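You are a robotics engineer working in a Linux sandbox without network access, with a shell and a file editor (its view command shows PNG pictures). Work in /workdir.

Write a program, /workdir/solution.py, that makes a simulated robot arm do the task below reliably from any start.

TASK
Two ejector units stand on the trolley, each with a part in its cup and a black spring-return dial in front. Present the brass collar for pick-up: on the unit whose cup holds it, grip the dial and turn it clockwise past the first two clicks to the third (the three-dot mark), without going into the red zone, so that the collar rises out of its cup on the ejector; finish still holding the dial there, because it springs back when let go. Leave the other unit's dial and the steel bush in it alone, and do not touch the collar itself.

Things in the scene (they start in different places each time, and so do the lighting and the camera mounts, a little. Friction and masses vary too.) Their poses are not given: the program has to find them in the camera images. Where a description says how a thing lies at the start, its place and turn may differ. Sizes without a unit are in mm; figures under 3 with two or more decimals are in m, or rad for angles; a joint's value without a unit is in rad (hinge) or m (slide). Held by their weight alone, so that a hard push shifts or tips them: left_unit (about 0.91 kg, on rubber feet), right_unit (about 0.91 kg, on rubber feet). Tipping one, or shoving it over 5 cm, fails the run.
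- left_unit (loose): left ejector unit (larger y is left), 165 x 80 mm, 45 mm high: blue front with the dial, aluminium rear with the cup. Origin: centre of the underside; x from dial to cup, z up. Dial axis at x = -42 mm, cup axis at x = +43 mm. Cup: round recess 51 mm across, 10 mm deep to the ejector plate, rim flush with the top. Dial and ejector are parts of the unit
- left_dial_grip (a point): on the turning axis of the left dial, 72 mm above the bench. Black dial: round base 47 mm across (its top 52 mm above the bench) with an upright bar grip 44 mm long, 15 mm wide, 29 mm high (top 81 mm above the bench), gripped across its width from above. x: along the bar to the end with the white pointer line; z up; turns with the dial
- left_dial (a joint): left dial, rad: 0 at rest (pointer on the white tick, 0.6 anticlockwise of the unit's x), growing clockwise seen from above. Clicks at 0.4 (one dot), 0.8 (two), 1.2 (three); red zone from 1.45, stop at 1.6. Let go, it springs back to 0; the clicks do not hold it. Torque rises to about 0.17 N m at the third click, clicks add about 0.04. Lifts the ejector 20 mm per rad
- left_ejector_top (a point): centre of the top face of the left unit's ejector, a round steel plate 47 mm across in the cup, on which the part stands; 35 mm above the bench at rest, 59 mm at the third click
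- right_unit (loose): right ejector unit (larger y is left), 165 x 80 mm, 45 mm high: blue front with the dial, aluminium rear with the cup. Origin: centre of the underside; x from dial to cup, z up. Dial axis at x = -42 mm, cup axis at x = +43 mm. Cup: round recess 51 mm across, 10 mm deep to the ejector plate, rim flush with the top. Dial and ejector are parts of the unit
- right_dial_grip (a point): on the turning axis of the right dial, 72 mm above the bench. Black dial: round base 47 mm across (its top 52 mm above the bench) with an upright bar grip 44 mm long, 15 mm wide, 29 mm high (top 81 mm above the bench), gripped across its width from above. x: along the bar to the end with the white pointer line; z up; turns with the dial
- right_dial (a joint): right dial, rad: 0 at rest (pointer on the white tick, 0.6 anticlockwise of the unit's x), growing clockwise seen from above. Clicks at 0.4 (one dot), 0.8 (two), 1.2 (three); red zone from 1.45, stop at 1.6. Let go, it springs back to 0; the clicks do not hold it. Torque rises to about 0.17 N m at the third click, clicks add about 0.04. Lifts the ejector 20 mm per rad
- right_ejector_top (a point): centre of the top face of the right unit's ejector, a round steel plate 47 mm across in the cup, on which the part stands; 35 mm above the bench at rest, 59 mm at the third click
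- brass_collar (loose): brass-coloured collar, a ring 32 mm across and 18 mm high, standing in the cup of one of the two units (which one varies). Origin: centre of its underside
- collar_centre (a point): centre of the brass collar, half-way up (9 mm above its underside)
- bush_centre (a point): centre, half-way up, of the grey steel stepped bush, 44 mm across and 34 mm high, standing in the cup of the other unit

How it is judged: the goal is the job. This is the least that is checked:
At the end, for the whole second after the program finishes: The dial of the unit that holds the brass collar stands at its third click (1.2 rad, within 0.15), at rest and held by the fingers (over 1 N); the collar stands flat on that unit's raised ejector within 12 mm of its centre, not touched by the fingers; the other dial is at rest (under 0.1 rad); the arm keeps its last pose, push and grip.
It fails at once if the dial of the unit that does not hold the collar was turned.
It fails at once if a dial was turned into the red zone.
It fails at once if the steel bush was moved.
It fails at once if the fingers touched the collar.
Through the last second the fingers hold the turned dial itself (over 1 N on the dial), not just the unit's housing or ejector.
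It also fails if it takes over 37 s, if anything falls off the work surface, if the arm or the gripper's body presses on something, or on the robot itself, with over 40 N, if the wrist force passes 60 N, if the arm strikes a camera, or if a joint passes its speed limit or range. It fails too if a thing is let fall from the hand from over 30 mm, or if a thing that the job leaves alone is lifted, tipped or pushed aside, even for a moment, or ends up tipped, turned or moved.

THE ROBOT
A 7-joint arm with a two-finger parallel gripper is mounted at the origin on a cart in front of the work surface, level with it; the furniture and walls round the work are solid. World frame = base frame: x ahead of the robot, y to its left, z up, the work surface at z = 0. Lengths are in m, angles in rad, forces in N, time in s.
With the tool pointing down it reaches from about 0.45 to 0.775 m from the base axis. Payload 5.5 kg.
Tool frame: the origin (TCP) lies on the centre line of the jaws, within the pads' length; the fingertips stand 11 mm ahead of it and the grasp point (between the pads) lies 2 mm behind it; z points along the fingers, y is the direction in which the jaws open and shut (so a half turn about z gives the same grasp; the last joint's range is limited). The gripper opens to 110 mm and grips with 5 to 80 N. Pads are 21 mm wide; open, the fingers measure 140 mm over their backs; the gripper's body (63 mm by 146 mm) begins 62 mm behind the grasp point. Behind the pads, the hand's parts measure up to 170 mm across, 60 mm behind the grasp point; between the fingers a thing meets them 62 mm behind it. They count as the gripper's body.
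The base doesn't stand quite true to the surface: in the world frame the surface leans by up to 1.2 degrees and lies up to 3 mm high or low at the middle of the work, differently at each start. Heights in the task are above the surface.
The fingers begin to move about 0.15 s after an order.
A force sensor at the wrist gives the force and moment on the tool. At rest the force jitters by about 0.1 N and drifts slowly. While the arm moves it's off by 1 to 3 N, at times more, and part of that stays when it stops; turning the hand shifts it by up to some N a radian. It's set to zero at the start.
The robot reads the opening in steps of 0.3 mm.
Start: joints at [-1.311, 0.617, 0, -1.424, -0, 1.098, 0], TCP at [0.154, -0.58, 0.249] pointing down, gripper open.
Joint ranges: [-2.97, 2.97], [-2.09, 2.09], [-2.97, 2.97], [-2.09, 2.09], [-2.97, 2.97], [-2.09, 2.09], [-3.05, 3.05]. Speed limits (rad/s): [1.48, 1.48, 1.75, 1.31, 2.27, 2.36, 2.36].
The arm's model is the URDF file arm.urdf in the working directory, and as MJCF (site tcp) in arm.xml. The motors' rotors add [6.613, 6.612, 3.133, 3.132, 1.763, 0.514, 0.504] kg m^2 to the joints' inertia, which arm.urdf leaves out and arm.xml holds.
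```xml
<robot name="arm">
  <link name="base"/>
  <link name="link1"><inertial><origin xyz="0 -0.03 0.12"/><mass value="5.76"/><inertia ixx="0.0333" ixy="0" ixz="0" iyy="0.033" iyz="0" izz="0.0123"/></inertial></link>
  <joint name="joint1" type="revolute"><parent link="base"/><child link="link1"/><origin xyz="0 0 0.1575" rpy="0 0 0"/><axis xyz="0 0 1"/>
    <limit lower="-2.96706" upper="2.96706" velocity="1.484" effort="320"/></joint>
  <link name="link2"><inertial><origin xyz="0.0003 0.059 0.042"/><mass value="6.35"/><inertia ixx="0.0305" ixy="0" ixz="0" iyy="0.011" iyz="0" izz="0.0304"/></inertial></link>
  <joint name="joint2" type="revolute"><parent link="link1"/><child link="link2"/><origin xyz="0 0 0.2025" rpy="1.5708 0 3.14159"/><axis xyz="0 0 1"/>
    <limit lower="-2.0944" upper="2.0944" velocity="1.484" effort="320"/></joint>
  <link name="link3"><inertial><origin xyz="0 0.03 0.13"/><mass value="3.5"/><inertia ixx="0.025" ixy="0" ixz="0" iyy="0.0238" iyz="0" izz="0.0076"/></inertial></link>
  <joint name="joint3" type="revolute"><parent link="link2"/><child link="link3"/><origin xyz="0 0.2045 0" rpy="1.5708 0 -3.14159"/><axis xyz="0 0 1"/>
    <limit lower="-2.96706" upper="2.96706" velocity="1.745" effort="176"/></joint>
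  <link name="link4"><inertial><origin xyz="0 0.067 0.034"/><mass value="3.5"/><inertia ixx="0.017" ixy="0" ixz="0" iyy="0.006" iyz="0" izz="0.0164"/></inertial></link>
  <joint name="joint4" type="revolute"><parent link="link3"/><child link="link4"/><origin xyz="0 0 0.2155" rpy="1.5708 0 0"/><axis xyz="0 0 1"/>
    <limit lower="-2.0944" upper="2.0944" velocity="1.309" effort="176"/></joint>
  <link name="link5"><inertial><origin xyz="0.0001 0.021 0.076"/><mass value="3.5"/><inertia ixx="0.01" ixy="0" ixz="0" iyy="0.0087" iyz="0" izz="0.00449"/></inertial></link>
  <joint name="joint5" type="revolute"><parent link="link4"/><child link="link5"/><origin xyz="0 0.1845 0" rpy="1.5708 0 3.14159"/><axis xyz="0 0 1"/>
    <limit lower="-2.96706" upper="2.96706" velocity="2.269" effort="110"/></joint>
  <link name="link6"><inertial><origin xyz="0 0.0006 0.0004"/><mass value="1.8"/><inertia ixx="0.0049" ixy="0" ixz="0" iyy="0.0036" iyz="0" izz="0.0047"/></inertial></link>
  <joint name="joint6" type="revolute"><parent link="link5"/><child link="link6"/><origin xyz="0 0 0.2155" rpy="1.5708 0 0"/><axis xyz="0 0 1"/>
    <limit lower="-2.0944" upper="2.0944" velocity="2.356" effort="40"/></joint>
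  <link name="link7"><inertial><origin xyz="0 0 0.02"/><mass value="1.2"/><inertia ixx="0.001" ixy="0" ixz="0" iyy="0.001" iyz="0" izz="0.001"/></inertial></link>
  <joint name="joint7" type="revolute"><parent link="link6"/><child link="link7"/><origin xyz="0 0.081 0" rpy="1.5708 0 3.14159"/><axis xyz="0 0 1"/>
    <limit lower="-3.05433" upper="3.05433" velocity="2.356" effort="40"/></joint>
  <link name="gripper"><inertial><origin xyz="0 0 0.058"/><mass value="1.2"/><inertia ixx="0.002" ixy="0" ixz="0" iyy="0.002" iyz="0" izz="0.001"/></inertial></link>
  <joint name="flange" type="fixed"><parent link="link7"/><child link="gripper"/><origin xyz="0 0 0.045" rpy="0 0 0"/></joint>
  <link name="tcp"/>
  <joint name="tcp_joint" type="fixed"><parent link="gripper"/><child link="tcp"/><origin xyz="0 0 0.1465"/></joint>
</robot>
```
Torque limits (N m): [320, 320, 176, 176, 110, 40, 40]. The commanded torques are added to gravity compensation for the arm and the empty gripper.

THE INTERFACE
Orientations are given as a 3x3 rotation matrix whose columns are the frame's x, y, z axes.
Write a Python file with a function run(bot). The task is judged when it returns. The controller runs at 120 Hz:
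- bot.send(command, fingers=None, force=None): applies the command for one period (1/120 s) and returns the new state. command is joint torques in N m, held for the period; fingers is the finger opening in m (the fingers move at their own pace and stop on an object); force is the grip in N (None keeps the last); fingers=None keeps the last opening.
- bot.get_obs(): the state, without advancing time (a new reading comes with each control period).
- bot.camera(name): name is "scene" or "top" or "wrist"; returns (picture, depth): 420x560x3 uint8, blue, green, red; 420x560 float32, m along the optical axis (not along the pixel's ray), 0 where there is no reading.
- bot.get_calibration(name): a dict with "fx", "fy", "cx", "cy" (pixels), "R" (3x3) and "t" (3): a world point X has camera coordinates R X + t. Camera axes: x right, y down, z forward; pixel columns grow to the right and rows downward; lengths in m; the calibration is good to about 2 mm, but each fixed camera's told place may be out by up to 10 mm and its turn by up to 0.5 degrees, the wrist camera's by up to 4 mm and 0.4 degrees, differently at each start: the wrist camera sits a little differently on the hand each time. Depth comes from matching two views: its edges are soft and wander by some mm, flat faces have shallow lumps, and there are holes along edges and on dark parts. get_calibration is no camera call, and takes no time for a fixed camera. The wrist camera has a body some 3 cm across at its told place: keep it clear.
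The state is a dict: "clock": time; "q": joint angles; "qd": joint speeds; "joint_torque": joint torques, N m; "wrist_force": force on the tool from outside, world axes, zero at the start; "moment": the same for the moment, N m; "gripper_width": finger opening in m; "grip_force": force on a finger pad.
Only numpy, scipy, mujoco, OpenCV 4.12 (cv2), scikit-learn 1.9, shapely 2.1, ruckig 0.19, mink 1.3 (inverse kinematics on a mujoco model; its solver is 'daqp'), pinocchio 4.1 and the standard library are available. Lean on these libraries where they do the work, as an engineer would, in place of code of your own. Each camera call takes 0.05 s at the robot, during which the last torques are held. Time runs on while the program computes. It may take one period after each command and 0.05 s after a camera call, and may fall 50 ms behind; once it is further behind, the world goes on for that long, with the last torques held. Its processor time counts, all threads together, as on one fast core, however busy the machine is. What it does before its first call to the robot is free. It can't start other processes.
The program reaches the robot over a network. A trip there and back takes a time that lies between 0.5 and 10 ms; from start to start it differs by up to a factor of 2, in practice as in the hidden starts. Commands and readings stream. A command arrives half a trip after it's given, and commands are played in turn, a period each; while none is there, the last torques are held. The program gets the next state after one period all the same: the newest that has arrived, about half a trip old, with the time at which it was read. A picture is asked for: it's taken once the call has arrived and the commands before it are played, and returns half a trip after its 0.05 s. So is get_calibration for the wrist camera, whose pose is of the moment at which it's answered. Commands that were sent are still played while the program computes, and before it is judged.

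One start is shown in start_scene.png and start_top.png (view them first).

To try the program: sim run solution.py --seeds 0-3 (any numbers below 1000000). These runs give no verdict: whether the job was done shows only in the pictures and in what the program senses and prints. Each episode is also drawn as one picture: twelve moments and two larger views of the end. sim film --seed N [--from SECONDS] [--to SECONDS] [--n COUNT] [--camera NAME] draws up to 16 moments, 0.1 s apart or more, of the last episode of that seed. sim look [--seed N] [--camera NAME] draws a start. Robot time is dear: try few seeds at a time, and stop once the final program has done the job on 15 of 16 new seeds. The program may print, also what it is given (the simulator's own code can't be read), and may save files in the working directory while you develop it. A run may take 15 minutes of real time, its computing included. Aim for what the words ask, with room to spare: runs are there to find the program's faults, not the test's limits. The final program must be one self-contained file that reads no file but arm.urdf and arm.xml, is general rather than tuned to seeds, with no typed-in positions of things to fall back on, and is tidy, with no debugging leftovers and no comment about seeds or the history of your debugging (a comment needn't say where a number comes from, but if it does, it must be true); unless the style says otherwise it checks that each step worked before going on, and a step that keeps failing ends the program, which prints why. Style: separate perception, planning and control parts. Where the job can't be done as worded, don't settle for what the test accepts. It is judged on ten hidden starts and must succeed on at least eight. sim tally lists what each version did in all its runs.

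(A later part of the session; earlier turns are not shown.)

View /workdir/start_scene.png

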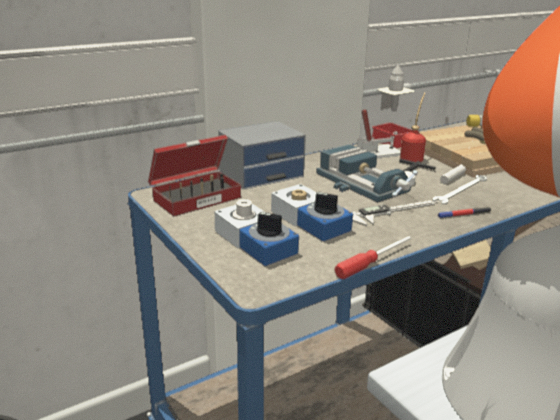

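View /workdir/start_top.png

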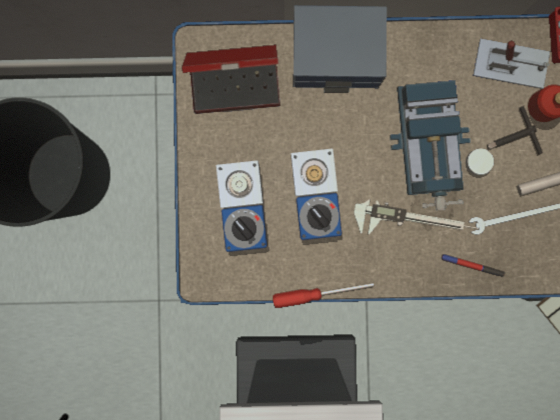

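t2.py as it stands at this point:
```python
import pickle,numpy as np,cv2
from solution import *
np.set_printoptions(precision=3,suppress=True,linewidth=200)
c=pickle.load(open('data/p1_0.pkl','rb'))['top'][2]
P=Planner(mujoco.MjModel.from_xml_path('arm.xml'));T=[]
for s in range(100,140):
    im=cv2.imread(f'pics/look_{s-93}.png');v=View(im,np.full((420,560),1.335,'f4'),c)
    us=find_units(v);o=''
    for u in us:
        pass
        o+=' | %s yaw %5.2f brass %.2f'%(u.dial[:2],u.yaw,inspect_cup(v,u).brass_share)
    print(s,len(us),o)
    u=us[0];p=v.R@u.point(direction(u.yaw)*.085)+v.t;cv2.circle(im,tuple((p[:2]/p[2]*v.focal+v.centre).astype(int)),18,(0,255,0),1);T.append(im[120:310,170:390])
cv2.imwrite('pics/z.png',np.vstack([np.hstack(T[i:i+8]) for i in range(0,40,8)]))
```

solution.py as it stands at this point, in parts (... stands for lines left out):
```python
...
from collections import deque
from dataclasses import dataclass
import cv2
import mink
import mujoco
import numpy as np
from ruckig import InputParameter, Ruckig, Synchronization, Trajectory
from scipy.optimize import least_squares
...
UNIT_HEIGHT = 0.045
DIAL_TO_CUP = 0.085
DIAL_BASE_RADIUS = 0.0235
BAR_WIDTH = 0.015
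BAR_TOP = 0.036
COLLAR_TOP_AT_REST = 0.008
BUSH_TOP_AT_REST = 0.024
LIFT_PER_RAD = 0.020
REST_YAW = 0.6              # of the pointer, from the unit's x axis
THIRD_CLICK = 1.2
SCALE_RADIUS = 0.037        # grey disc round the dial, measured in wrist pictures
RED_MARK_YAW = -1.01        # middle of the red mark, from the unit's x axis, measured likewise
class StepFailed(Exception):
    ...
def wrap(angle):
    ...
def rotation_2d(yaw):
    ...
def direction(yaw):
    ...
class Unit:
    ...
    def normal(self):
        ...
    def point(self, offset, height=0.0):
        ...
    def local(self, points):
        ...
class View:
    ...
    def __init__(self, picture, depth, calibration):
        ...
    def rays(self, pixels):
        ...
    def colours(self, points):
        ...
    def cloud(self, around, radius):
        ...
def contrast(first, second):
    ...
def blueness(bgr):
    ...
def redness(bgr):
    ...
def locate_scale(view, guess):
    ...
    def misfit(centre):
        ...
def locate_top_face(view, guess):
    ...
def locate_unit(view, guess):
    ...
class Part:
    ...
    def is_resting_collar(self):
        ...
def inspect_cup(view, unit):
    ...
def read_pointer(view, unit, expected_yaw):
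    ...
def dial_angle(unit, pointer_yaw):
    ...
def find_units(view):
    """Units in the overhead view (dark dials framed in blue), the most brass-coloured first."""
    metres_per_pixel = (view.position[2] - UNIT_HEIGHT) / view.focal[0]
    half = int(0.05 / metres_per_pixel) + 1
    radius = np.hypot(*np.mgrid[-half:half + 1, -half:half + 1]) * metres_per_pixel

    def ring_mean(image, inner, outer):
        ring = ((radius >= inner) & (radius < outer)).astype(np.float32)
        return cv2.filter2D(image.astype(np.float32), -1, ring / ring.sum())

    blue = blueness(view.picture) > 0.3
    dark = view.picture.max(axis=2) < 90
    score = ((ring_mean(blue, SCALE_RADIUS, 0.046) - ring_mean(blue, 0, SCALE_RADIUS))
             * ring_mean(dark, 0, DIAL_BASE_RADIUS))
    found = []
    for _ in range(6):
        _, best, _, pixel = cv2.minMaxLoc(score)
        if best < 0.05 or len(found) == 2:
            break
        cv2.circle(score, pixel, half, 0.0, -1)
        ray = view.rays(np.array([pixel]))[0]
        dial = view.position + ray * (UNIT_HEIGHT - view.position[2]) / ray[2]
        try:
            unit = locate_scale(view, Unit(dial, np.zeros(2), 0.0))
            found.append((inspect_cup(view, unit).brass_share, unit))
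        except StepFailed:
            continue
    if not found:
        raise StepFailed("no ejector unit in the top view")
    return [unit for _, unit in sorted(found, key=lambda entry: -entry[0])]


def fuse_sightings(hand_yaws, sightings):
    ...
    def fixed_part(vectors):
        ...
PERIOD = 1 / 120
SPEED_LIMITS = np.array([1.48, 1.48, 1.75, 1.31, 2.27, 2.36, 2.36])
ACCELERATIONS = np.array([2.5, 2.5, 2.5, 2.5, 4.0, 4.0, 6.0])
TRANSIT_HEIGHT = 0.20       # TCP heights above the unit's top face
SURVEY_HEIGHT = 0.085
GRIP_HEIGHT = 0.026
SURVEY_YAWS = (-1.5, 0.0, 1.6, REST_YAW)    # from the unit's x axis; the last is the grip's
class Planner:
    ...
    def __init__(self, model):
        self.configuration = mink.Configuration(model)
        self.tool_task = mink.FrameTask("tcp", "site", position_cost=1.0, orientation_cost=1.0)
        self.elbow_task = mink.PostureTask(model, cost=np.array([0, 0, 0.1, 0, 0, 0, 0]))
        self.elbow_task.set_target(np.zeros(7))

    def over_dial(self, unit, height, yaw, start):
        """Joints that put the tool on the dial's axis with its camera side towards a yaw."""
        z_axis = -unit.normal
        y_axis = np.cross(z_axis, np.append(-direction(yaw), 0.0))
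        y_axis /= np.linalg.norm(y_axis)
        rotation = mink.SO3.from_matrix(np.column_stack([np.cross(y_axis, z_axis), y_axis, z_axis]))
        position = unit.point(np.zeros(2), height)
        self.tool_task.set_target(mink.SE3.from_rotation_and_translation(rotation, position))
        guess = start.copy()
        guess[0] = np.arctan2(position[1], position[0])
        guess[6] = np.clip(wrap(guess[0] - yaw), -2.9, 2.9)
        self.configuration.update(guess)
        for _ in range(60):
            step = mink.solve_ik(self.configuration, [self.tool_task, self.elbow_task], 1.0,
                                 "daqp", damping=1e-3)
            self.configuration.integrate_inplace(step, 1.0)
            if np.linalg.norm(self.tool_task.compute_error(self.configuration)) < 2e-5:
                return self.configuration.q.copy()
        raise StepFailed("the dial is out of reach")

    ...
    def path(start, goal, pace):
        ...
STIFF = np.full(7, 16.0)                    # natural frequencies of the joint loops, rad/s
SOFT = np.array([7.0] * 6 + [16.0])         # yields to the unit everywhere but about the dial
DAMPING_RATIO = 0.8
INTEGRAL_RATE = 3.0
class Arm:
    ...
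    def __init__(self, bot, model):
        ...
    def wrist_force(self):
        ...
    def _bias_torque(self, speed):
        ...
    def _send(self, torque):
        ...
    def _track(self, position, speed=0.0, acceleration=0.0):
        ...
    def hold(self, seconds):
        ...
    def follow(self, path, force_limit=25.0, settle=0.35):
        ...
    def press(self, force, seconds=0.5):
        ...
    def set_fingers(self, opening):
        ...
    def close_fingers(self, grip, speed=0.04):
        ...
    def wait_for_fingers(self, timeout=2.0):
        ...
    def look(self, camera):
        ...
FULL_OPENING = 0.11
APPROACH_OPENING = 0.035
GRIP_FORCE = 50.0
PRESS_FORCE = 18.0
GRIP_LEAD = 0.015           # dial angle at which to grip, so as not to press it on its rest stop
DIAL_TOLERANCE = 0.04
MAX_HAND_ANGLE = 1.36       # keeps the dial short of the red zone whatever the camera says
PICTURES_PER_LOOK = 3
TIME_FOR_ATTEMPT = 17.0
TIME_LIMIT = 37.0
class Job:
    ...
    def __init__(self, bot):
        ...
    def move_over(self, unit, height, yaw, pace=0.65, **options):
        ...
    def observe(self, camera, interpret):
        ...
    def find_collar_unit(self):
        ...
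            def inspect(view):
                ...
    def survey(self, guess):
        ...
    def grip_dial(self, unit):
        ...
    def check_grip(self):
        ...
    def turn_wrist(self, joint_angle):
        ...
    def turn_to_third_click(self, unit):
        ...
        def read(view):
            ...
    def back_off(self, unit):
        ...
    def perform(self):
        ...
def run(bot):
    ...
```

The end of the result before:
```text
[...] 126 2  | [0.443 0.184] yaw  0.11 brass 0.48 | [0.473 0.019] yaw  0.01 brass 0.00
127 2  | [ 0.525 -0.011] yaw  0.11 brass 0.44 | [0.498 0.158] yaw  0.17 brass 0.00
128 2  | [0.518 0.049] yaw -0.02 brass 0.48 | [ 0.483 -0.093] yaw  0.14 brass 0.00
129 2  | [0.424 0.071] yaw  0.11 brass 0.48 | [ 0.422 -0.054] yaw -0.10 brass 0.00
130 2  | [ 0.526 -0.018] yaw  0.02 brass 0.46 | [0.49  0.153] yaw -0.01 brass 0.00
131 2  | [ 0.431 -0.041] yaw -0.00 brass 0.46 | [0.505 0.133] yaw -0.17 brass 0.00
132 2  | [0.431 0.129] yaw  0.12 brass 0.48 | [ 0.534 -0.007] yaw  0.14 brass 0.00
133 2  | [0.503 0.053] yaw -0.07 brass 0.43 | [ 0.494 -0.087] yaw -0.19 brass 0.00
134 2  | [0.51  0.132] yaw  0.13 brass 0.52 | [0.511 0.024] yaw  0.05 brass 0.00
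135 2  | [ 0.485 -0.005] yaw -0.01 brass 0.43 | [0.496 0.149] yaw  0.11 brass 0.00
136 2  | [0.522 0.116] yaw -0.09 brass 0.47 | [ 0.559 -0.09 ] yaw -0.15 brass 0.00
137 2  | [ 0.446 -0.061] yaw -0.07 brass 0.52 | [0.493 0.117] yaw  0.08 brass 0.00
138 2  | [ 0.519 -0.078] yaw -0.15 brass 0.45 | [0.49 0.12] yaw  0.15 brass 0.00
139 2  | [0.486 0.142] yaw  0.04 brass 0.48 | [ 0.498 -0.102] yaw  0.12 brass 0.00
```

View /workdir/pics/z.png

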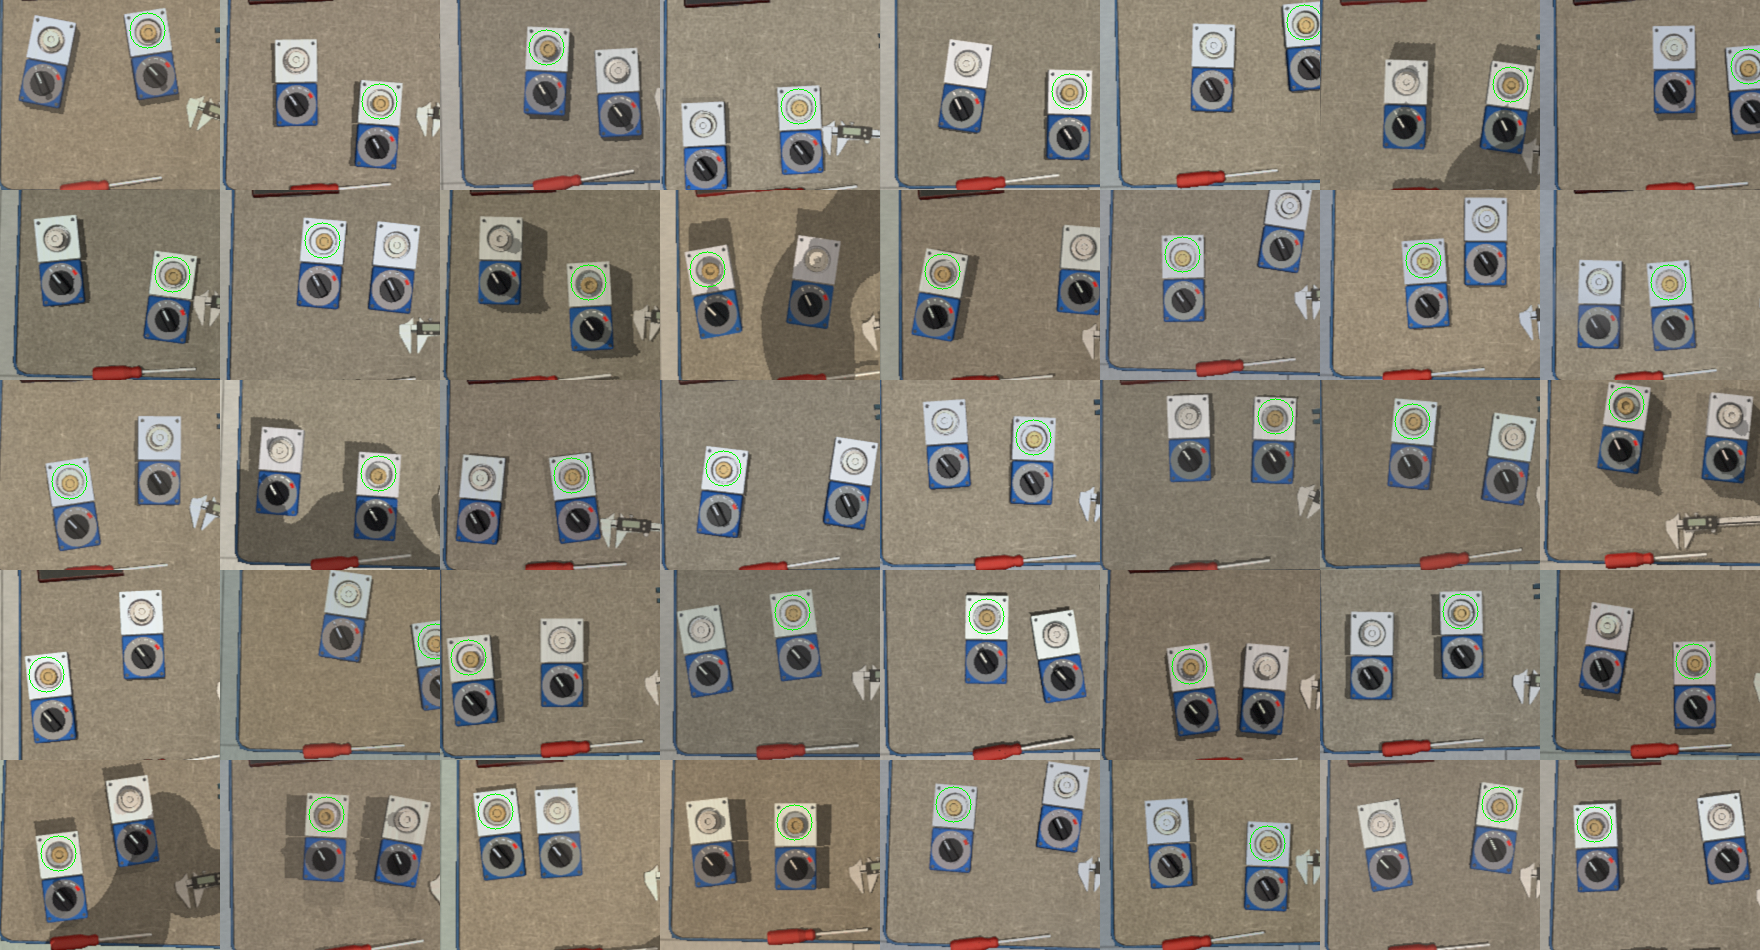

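```bash
cd /workdir; cat > t3.py <<'E'
import numpy as np,cv2
from solution import *
mpp=1.335/710;half=27;radius=np.hypot(*np.mgrid[-half:half+1,-half:half+1])*mpp
def rm(i,a,b):
    r=((radius>=a)&(radius<b)).astype('f4');return cv2.filter2D(i.astype('f4'),-1,r/r.sum())
for name,f in (('old',lambda p:(rm(blueness(p)>.3,.037,.046)-rm(blueness(p)>.3,0,.037))*rm(p.max(2)<90,0,.0235)),
  ('new',lambda p:(rm(blueness(p),.037,.046)-rm(blueness(p),0,.035)).clip(0)*(1-rm(p.mean(2),0,.0235)/(rm(p.mean(2),.026,.035)+1)).clip(0))):
  R=[]
  for s in range(1,47):
    p=cv2.imread(f'pics/look_{s}.png').astype('f4');sc=f(p);r=[]
    for k in range(3):
        _,b,_,px=cv2.minMaxLoc(sc);r.append(b);cv2.circle(sc,px,half,0.,-1)
    R.append(r)
  R=np.array(R);print(name,np.sort(R[:,1])[:8].round(3),np.argsort(R[:,1])[:8]+94,np.sort(R[:,2])[-4:].round(3))
E
python t3.py; cat solution.py devtail.py > dev.py; sim run dev.py --seeds 103;sim run dev.py --seeds 117; sim run dev.py --seeds 122
```

```text
old [0.31  0.329 0.35  0.36  0.365 0.382 0.394 0.398] [134 115 138 100 116 125 122 135] [0.154 0.172 0.183 0.219]
new [0.1   0.106 0.114 0.117 0.117 0.118 0.119 0.132] [100 138 122 115 125  99 121 133] [0.161 0.167 0.189 0.207]
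seed 103: ran (20.07 s, 0.23 s of it while the program computed)
  peaks (forces smoothed over 0.04 s; joint_speed as a share of its limit): {'wrist_N': 23.98, 'joint_speed': 0.75}
  printed:
    cup: 41% brass, top 8.8 mm above the rim
    dial at [ 0.4396 -0.0336  0.0399], unit yaw 0.053, pointer at -0.007
    dial at 1.180 rad, collar up 24.7 mm, unit twisted -0.007 rad
    holding the dial at the third click with the collar raised
    data/r_04.pkl
seed 103 drawn, picture: /workdir/pics/film_7_103.png
1 run
seed 117: ran (19.87 s, 0.12 s of it while the program computed)
  peaks (forces smoothed over 0.04 s; joint_speed as a share of its limit): {'wrist_N': 24.37, 'joint_speed': 0.75}
  printed:
    cup: 57% brass, top 8.8 mm above the rim
    dial at [ 0.4476 -0.0388  0.0396], unit yaw -0.040, pointer at 0.004
    dial at 1.184 rad, collar up 24.7 mm, unit twisted -0.011 rad
    holding the dial at the third click with the collar raised
    data/r_05.pkl
seed 117 drawn, picture: /workdir/pics/film_8_117.png
1 run
seed 122: ran (19.97 s, 0.14 s of it while the program computed)
  peaks (forces smoothed over 0.04 s; joint_speed as a share of its limit): {'wrist_N': 24.83, 'joint_speed': 0.75}
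  printed:
    cup: 58% brass, top 8.8 mm above the rim
    dial at [0.5408 0.0631 0.0413], unit yaw -0.120, pointer at -0.001
    dial at 1.189 rad, collar up 24.6 mm, unit twisted -0.005 rad
    holding the dial at the third click with the collar raised
    data/r_06.pkl
seed 122 drawn, picture: /workdir/pics/film_9_122.png
1 run
```

```bash
cd /workdir; python - <<'E'
s=open('solution.py').read()
def rep(a,b):
    global s
    assert s.count(a)==1,a
    s=s.replace(a,b)
rep("""        self.elbow_task.set_target(np.zeros(7))
""","""        self.elbow_task.set_target(np.zeros(7))
        self.limits = [mink.ConfigurationLimit(model, min_distance_from_limits=0.02)]
""")
rep('"daqp", damping=1e-3)','"daqp", damping=1e-3, limits=self.limits)')
rep("view.picture.max(axis=2) < 90","view.picture.max(axis=2) < 115")
open('solution.py','w').write(s)
E
cat > t4.py <<'E'
import pickle,numpy as np,cv2
from solution import *
c=pickle.load(open('data/p1_0.pkl','rb'))['top'][2];Z=np.full((420,560),1.335,'f4')
for g,o in((1,0),(1.25,0),(.65,0),(1,12),((1.1,1,.88),0),((.88,1,1.1),0)):
    bad=[]
    for s in range(1,47):
        im=cv2.imread(f'pics/look_{s}.png');ref=find_units(View(im,Z,c))
        try:
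            v=View(np.clip(im*np.array(g)+o,0,255),Z,c);us=find_units(v)
            if len(us)<2 or np.linalg.norm(us[0].dial-ref[0].dial)>.004 or inspect_cup(v,us[0]).brass_share<.3:bad.append(s)
        except StepFailed:bad.append(-s)
    print(g,o,bad)
E
python t4.py
cat solution.py - > fault1.py <<'E'

_c=Job.check_grip;_n=[0]
def _f(self):
    _n[0]+=1
    if _n[0]==1: raise StepFailed("injected grip fault")
    _c(self)
Job.check_grip=_f
E
sed 's/_n\[0\]==1/_n[0]==2/' fault1.py > fault2.py; sim run fault1.py --seeds 4; sim run fault2.py --seeds 5
```

```text
1 0 []
1.25 0 []
0.65 0 []
1 12 []
(1.1, 1, 0.88) 0 []
(0.88, 1, 1.1) 0 [-7]
seed 4: ran (33.53 s, 0.12 s of it while the program computed)
  peaks (forces smoothed over 0.04 s; joint_speed as a share of its limit): {'wrist_N': 25.08, 'joint_speed': 0.75}
  printed:
    cup: 58% brass, top 8.8 mm above the rim
    dial at [0.5408 0.0902 0.0436], unit yaw -0.163, pointer at -0.001
    attempt failed: injected grip fault
    dial at [0.5408 0.0903 0.0435], unit yaw -0.162, pointer at 0.003
    dial at 1.185 rad, collar up 24.6 mm, unit twisted -0.006 rad
    holding the dial at the third click with the collar raised
seed 4 drawn, picture: /workdir/pics/film_10_4.png
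1 run
seed 5: ran (24.07 s, 0.16 s of it while the program computed)
  peaks (forces smoothed over 0.04 s; joint_speed as a share of its limit): {'wrist_N': 17.9, 'joint_speed': 0.75}
  printed:
    cup: 59% brass, top 8.8 mm above the rim
    dial at [ 0.444  -0.1009  0.038 ], unit yaw -0.184, pointer at 0.001
    attempt failed: injected grip fault
    stopped: no time left for another attempt
seed 5 drawn, picture: /workdir/pics/film_11_5.png
1 run
```

```bash
cd /workdir; sed -i 's/blueness(view.picture) > 0.3$/blueness(view.picture) > 0.24/' solution.py; python t4.py; awk 'length>100' solution.py; sim run solution.py --seeds 2000-2007
```

```text
1 0 []
1.25 0 []
0.65 0 []
1 12 []
(1.1, 1, 0.88) 0 []
(0.88, 1, 1.1) 0 []
seed 2000: ran (20.02 s, 0.16 s of it while the program computed)
  peaks (forces smoothed over 0.04 s; joint_speed as a share of its limit): {'wrist_N': 24.75, 'joint_speed': 0.75}
  printed:
    cup: 45% brass, top 8.9 mm above the rim
    dial at [0.5306 0.0859 0.0457], unit yaw 0.010, pointer at 0.007
    dial at 1.168 rad, collar up 24.6 mm, unit twisted -0.024 rad
    holding the dial at the third click with the collar raised
seed 2001: ran (19.91 s, 0.17 s of it while the program computed)
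  peaks (forces smoothed over 0.04 s; joint_speed as a share of its limit): {'wrist_N': 25.0, 'joint_speed': 0.75}
  printed:
    cup: 58% brass, top 8.8 mm above the rim
    dial at [0.5383 0.0192 0.0407], unit yaw 0.184, pointer at -0.002
    dial at 1.180 rad, collar up 24.8 mm, unit twisted -0.007 rad
    holding the dial at the third click with the collar raised
seed 2002: ran (19.79 s, 0.14 s of it while the program computed)
  peaks (forces smoothed over 0.04 s; joint_speed as a share of its limit): {'wrist_N': 24.76, 'joint_speed': 0.75}
  printed:
    cup: 57% brass, top 8.8 mm above the rim
    dial at [ 0.5339 -0.0152  0.0453], unit yaw 0.047, pointer at 0.003
    dial at 1.189 rad, collar up 24.6 mm, unit twisted -0.004 rad
    holding the dial at the third click with the collar raised
seed 2003: ran (20.04 s, 0.16 s of it while the program computed)
  peaks (forces smoothed over 0.04 s; joint_speed as a share of its limit): {'wrist_N': 24.85, 'joint_speed': 0.75}
  printed:
    cup: 58% brass, top 8.8 mm above the rim
    dial at [0.5097 0.0696 0.0362], unit yaw 0.199, pointer at 0.003
    dial at 1.189 rad, collar up 24.8 mm, unit twisted -0.005 rad
    holding the dial at the third click with the collar raised
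seed 2004: ran (20.01 s, 0.15 s of it while the program computed)
  peaks (forces smoothed over 0.04 s; joint_speed as a share of its limit): {'wrist_N': 25.28, 'joint_speed': 0.75}
  printed:
    cup: 58% brass, top 8.8 mm above the rim
    dial at [0.5606 0.1431 0.0428], unit yaw 0.025, pointer at -0.001
    dial at 1.178 rad, collar up 24.7 mm, unit twisted -0.010 rad
    holding the dial at the third click with the collar raised
seed 2005: ran (19.98 s, 0.14 s of it while the program computed)
  peaks (forces smoothed over 0.04 s; joint_speed as a share of its limit): {'wrist_N': 24.89, 'joint_speed': 0.75}
  printed:
    cup: 57% brass, top 8.9 mm above the rim
    dial at [0.5025 0.0565 0.0419], unit yaw 0.160, pointer at -0.001
    dial at 1.182 rad, collar up 24.7 mm, unit twisted -0.005 rad
    holding the dial at the third click with the collar raised
seed 2006: ran (19.92 s, 0.14 s of it while the program computed)
  peaks (forces smoothed over 0.04 s; joint_speed as a share of its limit): {'wrist_N': 24.36, 'joint_speed': 0.75}
  printed:
    cup: 57% brass, top 8.8 mm above the rim
    dial at [ 0.4695 -0.0155  0.041 ], unit yaw -0.039, pointer at -0.004
    dial at 1.189 rad, collar up 24.8 mm, unit twisted -0.001 rad
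    holding the dial at the third click with the collar raised
seed 2007: ran (19.92 s, 0.14 s of it while the program computed)
  peaks (forces smoothed over 0.04 s; joint_speed as a share of its limit): {'wrist_N': 24.62, 'joint_speed': 0.75}
  printed:
    cup: 57% brass, top 8.9 mm above the rim
    dial at [ 0.4899 -0.0035  0.0409], unit yaw -0.159, pointer at -0.000
    dial at 1.184 rad, collar up 24.8 mm, unit twisted -0.009 rad
    holding the dial at the third click with the collar raised
seed 2000 drawn, picture: /workdir/pics/film_19_2000.png
seed 2001 drawn, picture: /workdir/pics/film_19_2001.png
seed 2002 drawn, picture: /workdir/pics/film_19_2002.png
seed 2003 drawn, picture: /workdir/pics/film_19_2003.png
seed 2004 drawn, picture: /workdir/pics/film_19_2004.png
seed 2005 drawn, picture: /workdir/pics/film_19_2005.png
seed 2006 drawn, picture: /workdir/pics/film_19_2006.png
seed 2007 drawn, picture: /workdir/pics/film_19_2007.png
8 run
```

View /workdir/pics/film_19_2000.png

```bash
cd /workdir; sim run solution.py --seeds 2008-2015 | grep -v drawn; python -c "
import cv2,numpy as np,glob
T=[cv2.resize(cv2.imread(glob.glob(f'pics/film_*_{s}.png')[0])[675:,:600],(440,330),interpolation=cv2.INTER_AREA) for s in range(2000,2016)]
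cv2.imwrite('pics/z.png',np.vstack([np.hstack(T[i:i+4]) for i in range(0,16,4)]))"
```

View /workdir/pics/z.png

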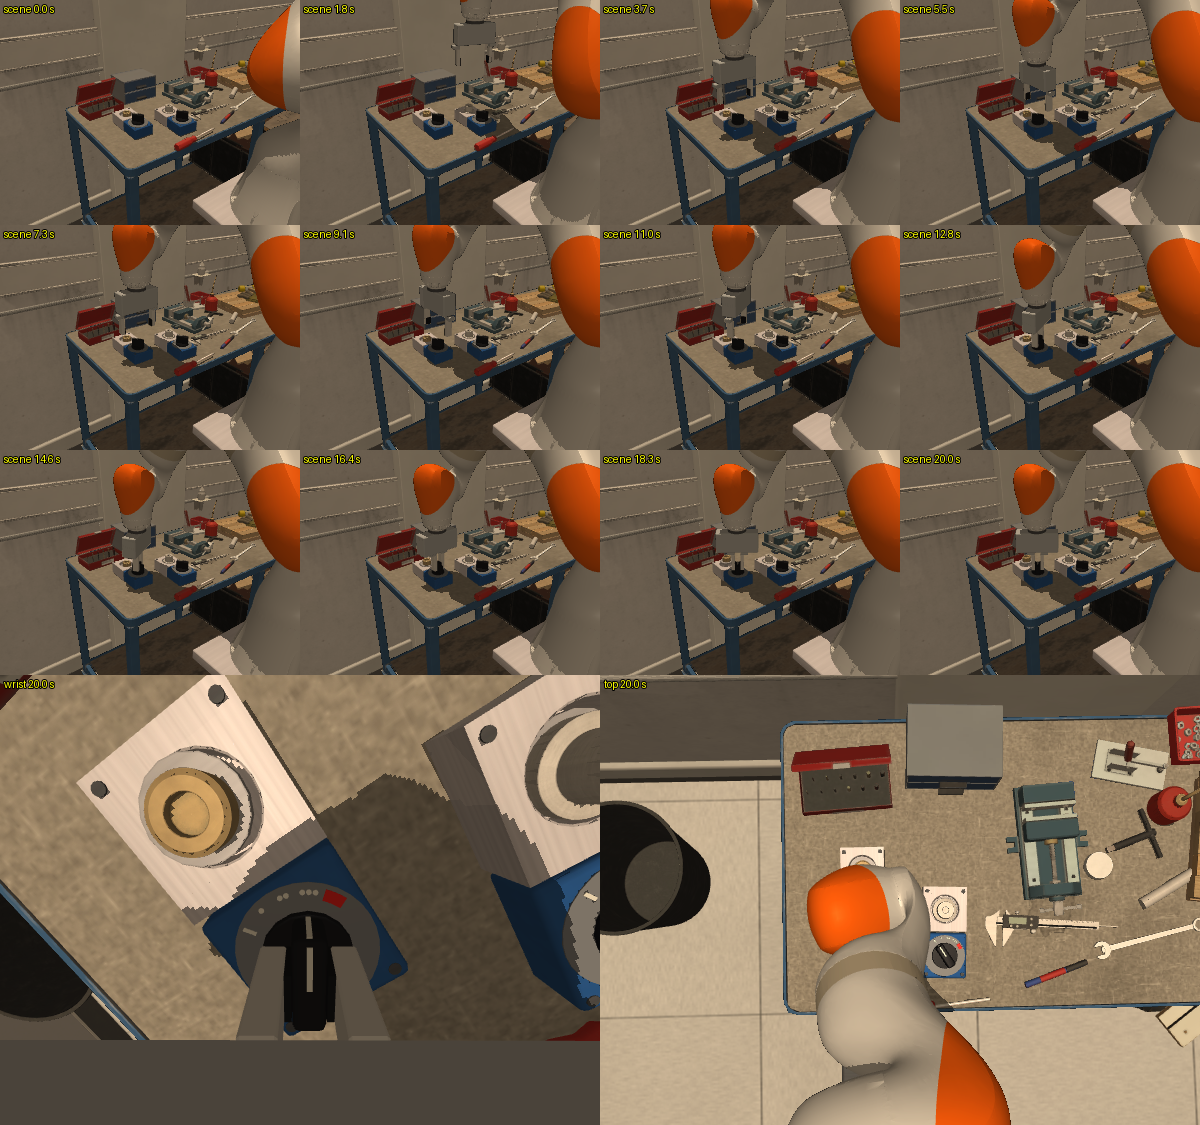

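```text
seed 2008: ran (19.82 s, 0.13 s of it while the program computed)
  peaks (forces smoothed over 0.04 s; joint_speed as a share of its limit): {'wrist_N': 24.45, 'joint_speed': 0.75}
  printed:
    cup: 59% brass, top 8.9 mm above the rim
    dial at [ 0.4626 -0.0406  0.0435], unit yaw 0.176, pointer at 0.002
    dial at 1.187 rad, collar up 24.7 mm, unit twisted -0.004 rad
    holding the dial at the third click with the collar raised
seed 2009: ran (19.77 s, 0.13 s of it while the program computed)
  peaks (forces smoothed over 0.04 s; joint_speed as a share of its limit): {'wrist_N': 24.61, 'joint_speed': 0.75}
  printed:
    cup: 58% brass, top 8.9 mm above the rim
    dial at [ 0.4924 -0.0463  0.0443], unit yaw -0.076, pointer at -0.003
    dial at 1.180 rad, collar up 24.7 mm, unit twisted -0.009 rad
    holding the dial at the third click with the collar raised
seed 2010: ran (20.4 s, 0.14 s of it while the program computed)
  peaks (forces smoothed over 0.04 s; joint_speed as a share of its limit): {'wrist_N': 24.42, 'joint_speed': 0.75}
  printed:
    cup: 56% brass, top 8.9 mm above the rim
    dial at [0.4429 0.1749 0.0393], unit yaw -0.097, pointer at 0.006
    dial at 1.181 rad, collar up 24.6 mm, unit twisted -0.009 rad
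    holding the dial at the third click with the collar raised
seed 2011: ran (20.12 s, 0.15 s of it while the program computed)
  peaks (forces smoothed over 0.04 s; joint_speed as a share of its limit): {'wrist_N': 24.69, 'joint_speed': 0.75}
  printed:
    cup: 48% brass, top 8.8 mm above the rim
    dial at [0.467  0.0852 0.0431], unit yaw -0.105, pointer at 0.000
    dial at 1.186 rad, collar up 24.7 mm, unit twisted -0.004 rad
    holding the dial at the third click with the collar raised
seed 2012: ran (20.12 s, 0.14 s of it while the program computed)
  peaks (forces smoothed over 0.04 s; joint_speed as a share of its limit): {'wrist_N': 24.64, 'joint_speed': 0.75}
  printed:
    cup: 54% brass, top 8.7 mm above the rim
    dial at [0.4991 0.1083 0.0446], unit yaw -0.084, pointer at 0.012
    dial at 1.186 rad, collar up 24.6 mm, unit twisted -0.005 rad
    holding the dial at the third click with the collar raised
seed 2013: ran (19.97 s, 0.13 s of it while the program computed)
  peaks (forces smoothed over 0.04 s; joint_speed as a share of its limit): {'wrist_N': 24.57, 'joint_speed': 0.75}
  printed:
    cup: 58% brass, top 8.9 mm above the rim
    dial at [0.4809 0.0491 0.0448], unit yaw 0.178, pointer at -0.002
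    dial at 1.183 rad, collar up 24.7 mm, unit twisted -0.001 rad
    holding the dial at the third click with the collar raised
seed 2014: ran (19.65 s, 0.12 s of it while the program computed)
  peaks (forces smoothed over 0.04 s; joint_speed as a share of its limit): {'wrist_N': 24.69, 'joint_speed': 0.75}
  printed:
    cup: 55% brass, top 8.9 mm above the rim
    dial at [ 0.5029 -0.0766  0.037 ], unit yaw 0.113, pointer at 0.004
    dial at 1.187 rad, collar up 24.7 mm, unit twisted -0.005 rad
    holding the dial at the third click with the collar raised
seed 2015: ran (19.64 s, 0.24 s of it while the program computed)
  peaks (forces smoothed over 0.04 s; joint_speed as a share of its limit): {'wrist_N': 25.09, 'joint_speed': 0.75}
  printed:
    cup: 50% brass, top 8.9 mm above the rim
    dial at [ 0.5807 -0.1103  0.0447], unit yaw 0.183, pointer at -0.002
    dial at 1.194 rad, collar up 24.8 mm, unit twisted -0.004 rad
    holding the dial at the third click with the collar raised
8 run
```

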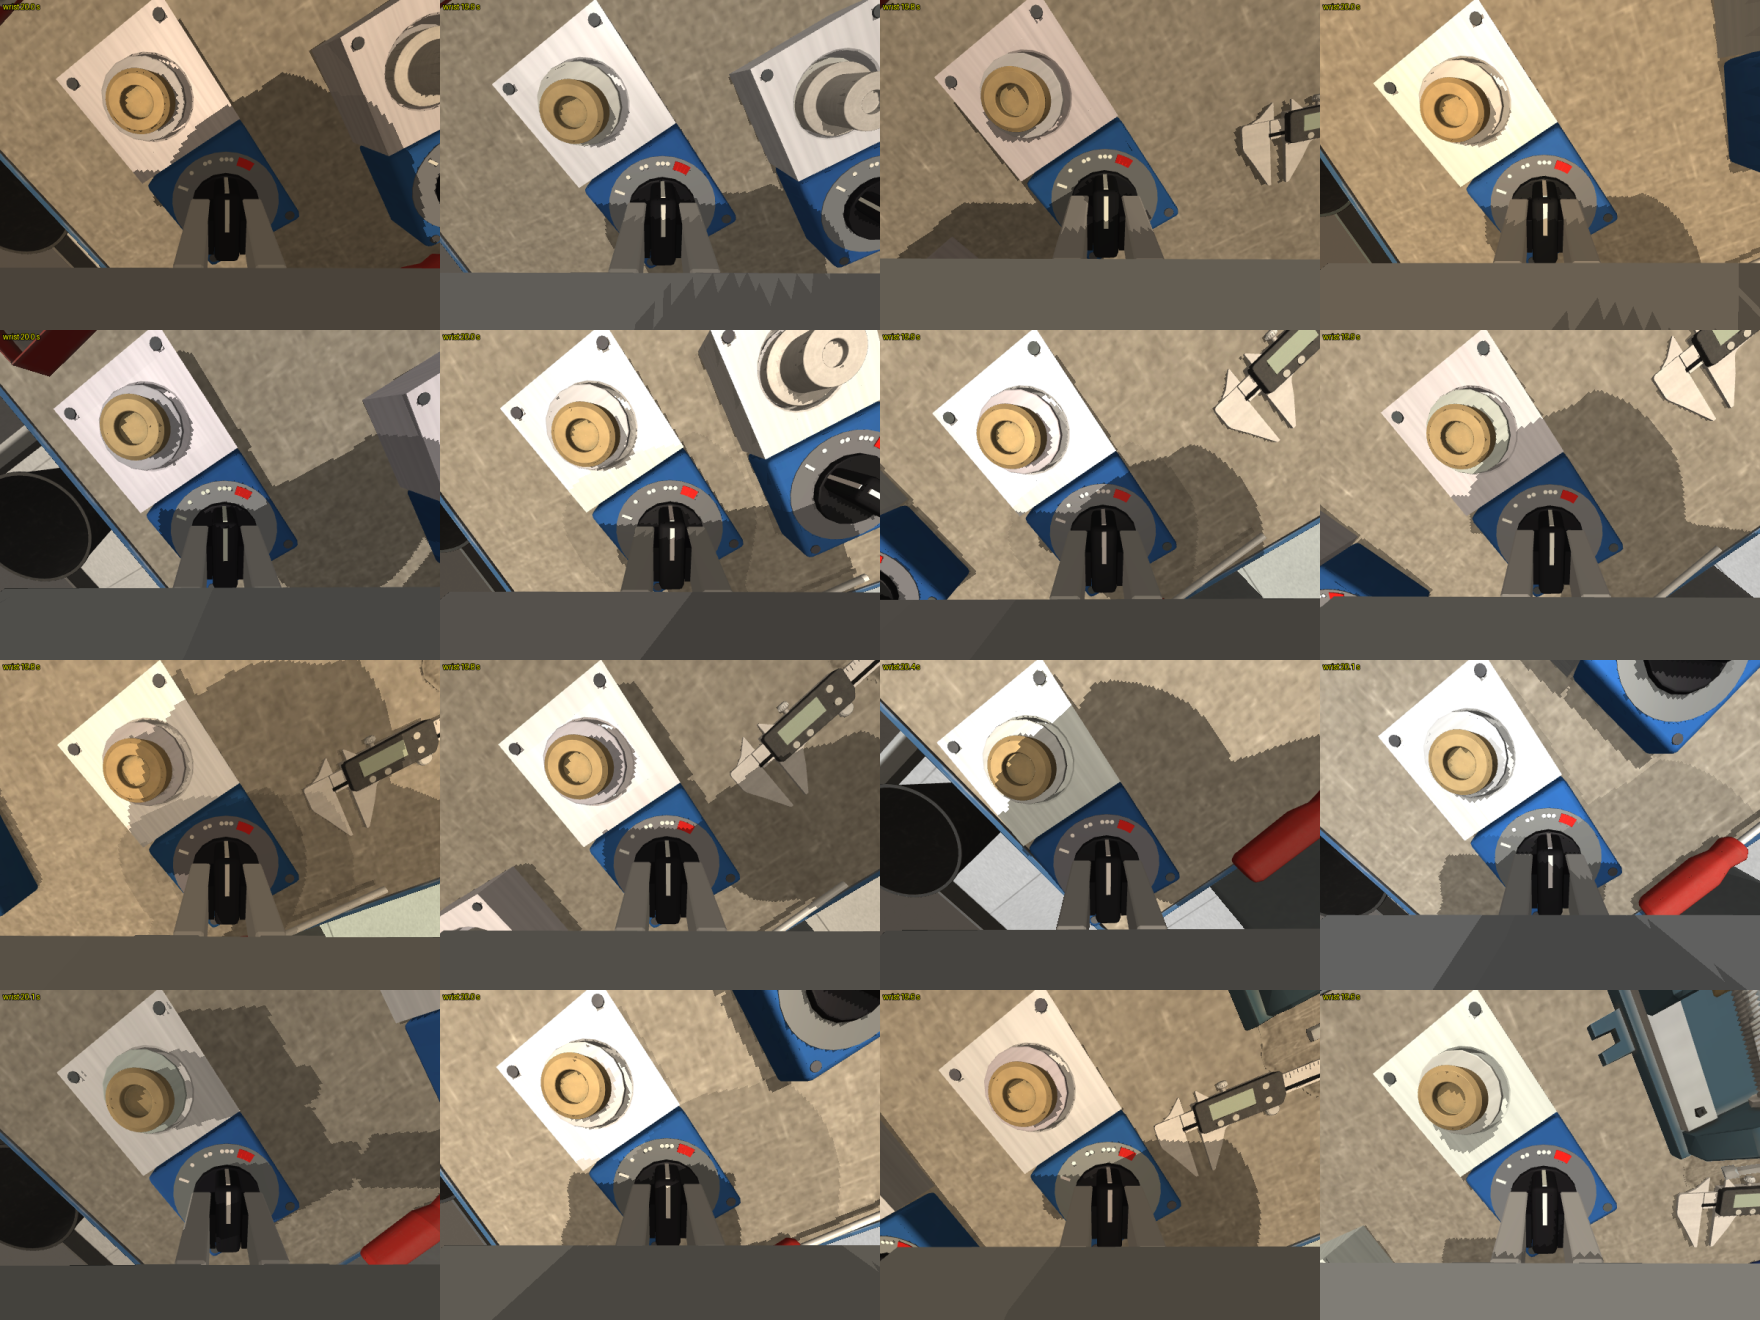

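```bash
cd /workdir; sim tally; sed -n '/^# -* control/,$p' solution.py; mkdir -p dev; mv an*.py t?.py probe*.py fault*.py dev.py devtail.py data dev/; rm -rf __pycache__; ls
```

```text
version 1, probe0.py: 1 runs, on seeds 1; peak wrist force 0 N, highest fall 0 mm, largest shift of a thing to be left alone 0 mm
version 2, probe1.py: 1 runs, on seeds 1; peak wrist force 4 N, highest fall 0 mm, largest shift of a thing to be left alone 0 mm
version 3, dev.py: 2 runs, on seeds 1-2; peak wrist force 5 N, highest fall 0 mm, largest shift of a thing to be left alone 0 mm
version 4, dev.py: 2 runs, on seeds 2-3; peak wrist force 25 N, highest fall 0 mm, largest shift of a thing to be left alone 0 mm
version 5, dev.py: 3 runs, on seeds 103,117,122; peak wrist force 25 N, highest fall 0 mm, largest shift of a thing to be left alone 0 mm
version 6, fault1.py: 1 runs, on seeds 4; peak wrist force 25 N, highest fall 0 mm, largest shift of a thing to be left alone 0 mm
version 7, fault2.py: 1 runs, on seeds 5; peak wrist force 18 N, highest fall 0 mm, largest shift of a thing to be left alone 0 mm
version 8, solution.py as it stands: 16 runs, on seeds 2000-2015; peak wrist force 25 N, highest fall 0 mm, largest shift of a thing to be left alone 0 mm
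# --------------------------------------------------------------------------------- control

STIFF = np.full(7, 16.0)                    # natural frequencies of the joint loops, rad/s
SOFT = np.array([7.0] * 6 + [16.0])         # yields to the unit everywhere but about the dial
DAMPING_RATIO = 0.8
INTEGRAL_RATE = 3.0


class Arm:
    """Computed-torque joint control, the gripper, and the cameras."""

    def __init__(self, bot, model):
        self.bot, self.model = bot, model
        self.data = mujoco.MjData(model)
        self.tcp = self.data.site("tcp")
        self.inertia = np.zeros((7, 7))
        self.state = bot.get_obs()
        self.target = np.array(self.state["q"])
        self.compliant = False
        self.bias = np.zeros(7)
        self.push = 0.0
        self.torques = deque([np.zeros(7)], maxlen=20)
        self.forces = deque([np.zeros(3)], maxlen=12)
        self.opening = self.grip = None

    @property
    def wrist_force(self):
        return np.mean(self.forces, axis=0)

    def _bias_torque(self, speed):
        self.data.qpos[:], self.data.qvel[:] = self.state["q"], speed
        mujoco.mj_forward(self.model, self.data)
        return self.data.qfrc_bias.copy()

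    def _send(self, torque):
        self.state = self.bot.send(torque, fingers=self.opening, force=self.grip)
        self.torques.append(torque)
        self.forces.append(self.state["wrist_force"])

    def _track(self, position, speed=0.0, acceleration=0.0):
        self.target = position
        coriolis = self._bias_torque(speed) - self._bias_torque(0.0)
        mujoco.mj_fullM(self.model, self.data, self.inertia)
        omega = SOFT if self.compliant else STIFF
        spring = self.inertia @ (omega ** 2 * (position - self.state["q"]))
        damper = self.inertia @ (2 * DAMPING_RATIO * omega * (speed - self.state["qd"]))
        if not self.compliant:
            self.bias += INTEGRAL_RATE * PERIOD * spring
        inertial = self.inertia @ np.broadcast_to(acceleration, 7)
        jacobian = np.zeros((3, 7))
        mujoco.mj_jacSite(self.model, self.data, jacobian, None, self.tcp.id)
        pushing = jacobian.T @ self.tcp.xmat.reshape(3, 3)[:, 2] * self.push
        self._send(inertial + coriolis + spring + damper + self.bias + pushing)

    def hold(self, seconds):
        for _ in range(round(seconds / PERIOD)):
            self._track(self.target)

    def follow(self, path, force_limit=25.0, settle=0.35):
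        """Run along a path; stop if the wrist force changes by more than the limit."""
        baseline = self.wrist_force
        for position, speed, acceleration in path:
            self._track(position, speed, acceleration)
            if np.linalg.norm(self.wrist_force - baseline) > force_limit:
                self.target = np.array(self.state["q"])
                self.hold(settle)
                raise StepFailed("the hand met an unexpected force")
        self.hold(settle)

    def press(self, force, seconds=0.5):
        """Ramp the push along the fingers to a force."""
        for self.push in np.linspace(self.push, force, round(seconds / PERIOD)):
            self._track(self.target)
        self.hold(0.2)

    def set_fingers(self, opening):
        self.opening = opening

    def close_fingers(self, grip, speed=0.04):
        """Close slowly, so that the pads do not strike what they meet."""
        self.grip = grip
        for self.opening in np.append(np.arange(self.opening, 0, -speed * PERIOD), 0.0):
            self._track(self.target)

    def wait_for_fingers(self, timeout=2.0):
        """Hold still until the fingers have stopped; returns their opening."""
        self.hold(0.25)
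        for _ in range(round(timeout / 0.15)):
            before = self.state["gripper_width"]
            self.hold(0.15)
            if abs(self.state["gripper_width"] - before) < 0.0005:
                break
        return self.state["gripper_width"]

    def look(self, camera):
        """Take a picture. The last torque stays on meanwhile, so it is a noise-free mean."""
        self._send(np.mean(self.torques, axis=0))
        view = View(*self.bot.camera(camera), self.bot.get_calibration(camera))
        self.state = self.bot.get_obs()
        return view


# ------------------------------------------------------------------------------------ task

FULL_OPENING = 0.11
APPROACH_OPENING = 0.035
GRIP_FORCE = 50.0
PRESS_FORCE = 18.0
GRIP_LEAD = 0.015           # dial angle at which to grip, so as not to press it on its rest stop
DIAL_TOLERANCE = 0.04
MAX_HAND_ANGLE = 1.36       # keeps the dial short of the red zone whatever the camera says
PICTURES_PER_LOOK = 3
TIME_FOR_ATTEMPT = 17.0
TIME_LIMIT = 37.0


class Job:
    """The steps of the task, each with its check."""

    def __init__(self, bot):
        model = mujoco.MjModel.from_xml_path("arm.xml")
        self.planner = Planner(model)
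        self.arm = Arm(bot, model)
        self.wrist_at_grip = None

    def move_over(self, unit, height, yaw, pace=0.65, **options):
        goal = self.planner.over_dial(unit, height, yaw, self.arm.target)
        self.arm.follow(self.planner.path(self.arm.target, goal, pace), **options)

    def observe(self, camera, interpret):
        """Interpret a picture, taking another if that fails."""
        for pictures_left in reversed(range(PICTURES_PER_LOOK)):
            try:
                return interpret(self.arm.look(camera))
            except StepFailed as failure:
                if not pictures_left:
                    raise
                print(f"looking again: {failure}")
            finally:
                self.arm.hold(0.1)

    def find_collar_unit(self):
        """Visit the units, likeliest first, until the wrist camera confirms the collar."""
        for guess in self.observe("top", find_units):
            def inspect(view):
                unit = locate_unit(view, guess)
                return unit, inspect_cup(view, unit)

            self.move_over(guess, TRANSIT_HEIGHT, guess.yaw, settle=0.0)
            self.move_over(guess, SURVEY_HEIGHT + 0.02, guess.yaw)
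            unit, part = self.observe("wrist", inspect)
            print(f"cup: {part.brass_share:.0%} brass, top {part.top * 1000:.1f} mm above the rim")
            if part.is_resting_collar:
                return unit
        raise StepFailed("no unit holds the brass collar")

    def survey(self, guess):
        """Locate the unit precisely, and check that the pointer is on the rest tick."""
        hand_yaws = guess.yaw + np.array(SURVEY_YAWS)
        sightings = []
        self.arm.set_fingers(FULL_OPENING)
        for yaw in hand_yaws:
            self.move_over(guess, SURVEY_HEIGHT, yaw, pace=0.75)
            sightings.append(self.observe("wrist", lambda view: locate_unit(view, guess)))
        unit, seen = fuse_sightings(hand_yaws, sightings), sightings[-1]
        pointer = self.observe("wrist", lambda view: read_pointer(view, seen, seen.yaw + REST_YAW))
        angle = dial_angle(unit, pointer)
        print(f"dial at {np.round(unit.dial, 4)}, unit yaw {unit.yaw:.3f}, pointer at {angle:.3f}")
        if abs(angle) > 0.08:
            raise StepFailed("the dial's pointer is not on the rest tick")
        return unit

    def grip_dial(self, unit):
        yaw = unit.yaw + REST_YAW - GRIP_LEAD
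        self.arm.set_fingers(APPROACH_OPENING)
        self.move_over(unit, SURVEY_HEIGHT - 0.025, yaw, settle=0.0)
        self.arm.wait_for_fingers()
        self.move_over(unit, GRIP_HEIGHT, yaw, pace=0.08, force_limit=10.0, settle=0.5)
        self.arm.compliant = True
        self.arm.close_fingers(GRIP_FORCE)
        self.arm.wait_for_fingers()
        self.check_grip()
        unloaded = self.arm.wrist_force[2]
        self.arm.press(PRESS_FORCE)
        if self.arm.wrist_force[2] - unloaded < PRESS_FORCE / 2:
            raise StepFailed("the fingers slip on the bar")
        self.wrist_at_grip = self.arm.target[6]

    def check_grip(self):
        width, force = self.arm.state["gripper_width"], self.arm.state["grip_force"]
        if abs(width - BAR_WIDTH) > 0.003 or force < GRIP_FORCE / 2:
            raise StepFailed(f"the bar is not gripped ({width * 1000:.1f} mm, {force:.0f} N)")

    def turn_wrist(self, joint_angle):
        """Turn the last joint alone: it shares the dial's axis, and grows clockwise too."""
        goal = np.append(self.arm.target[:6], joint_angle)
        self.arm.follow(self.planner.path(self.arm.target, goal, pace=0.25), force_limit=12.0)

    def turn_to_third_click(self, unit):
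        """Turn, read the dial, and trim until the pointer and the collar's height agree."""
        hand_angle = THIRD_CLICK

        def read(view):
            seen = locate_unit(view, unit)
            pointer = read_pointer(view, seen, unit.yaw + REST_YAW - hand_angle)
            return dial_angle(seen, pointer), inspect_cup(view, seen), wrap(seen.yaw - unit.yaw)

        for _ in range(3):
            self.turn_wrist(self.wrist_at_grip + hand_angle - GRIP_LEAD)
            self.check_grip()
            angle, part, twist = self.observe("wrist", read)
            lift = part.top - COLLAR_TOP_AT_REST
            print(f"dial at {angle:.3f} rad, collar up {lift * 1000:.1f} mm, "
                  f"unit twisted {twist:.3f} rad")
            if abs(angle - THIRD_CLICK) < DIAL_TOLERANCE:
                if abs(lift - LIFT_PER_RAD * THIRD_CLICK) > 0.004:
                    raise StepFailed("the collar did not rise with the dial")
                return
            hand_angle = min(hand_angle + THIRD_CLICK - angle, MAX_HAND_ANGLE)
        raise StepFailed("the dial does not settle at the third click")

    def back_off(self, unit):
        """Turn the dial back, which lowers the collar gently, let go and rise clear."""
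        if self.wrist_at_grip is not None:
            self.turn_wrist(self.wrist_at_grip)
            self.wrist_at_grip = None
        self.arm.press(0.0)
        self.arm.set_fingers(APPROACH_OPENING)
        self.arm.wait_for_fingers()
        self.arm.compliant = False
        self.move_over(unit, SURVEY_HEIGHT, unit.yaw + REST_YAW, pace=0.3)

    def perform(self):
        unit = self.find_collar_unit()
        while self.arm.state["clock"] < TIME_LIMIT - TIME_FOR_ATTEMPT:
            try:
                unit = self.survey(unit)
                self.grip_dial(unit)
                self.turn_to_third_click(unit)
                self.arm.hold(0.5)
                self.check_grip()
                return
            except StepFailed as failure:
                print(f"attempt failed: {failure}")
                self.back_off(unit)
        raise StepFailed("no time left for another attempt")


def run(bot):
    try:
        Job(bot).perform()
    except StepFailed as failure:
        print(f"stopped: {failure}")
    else:
        print("holding the dial at the third click with the collar raised")
arm.urdf
arm.xml
dev
pics
solution.py
start_scene.png
start_top.png
```

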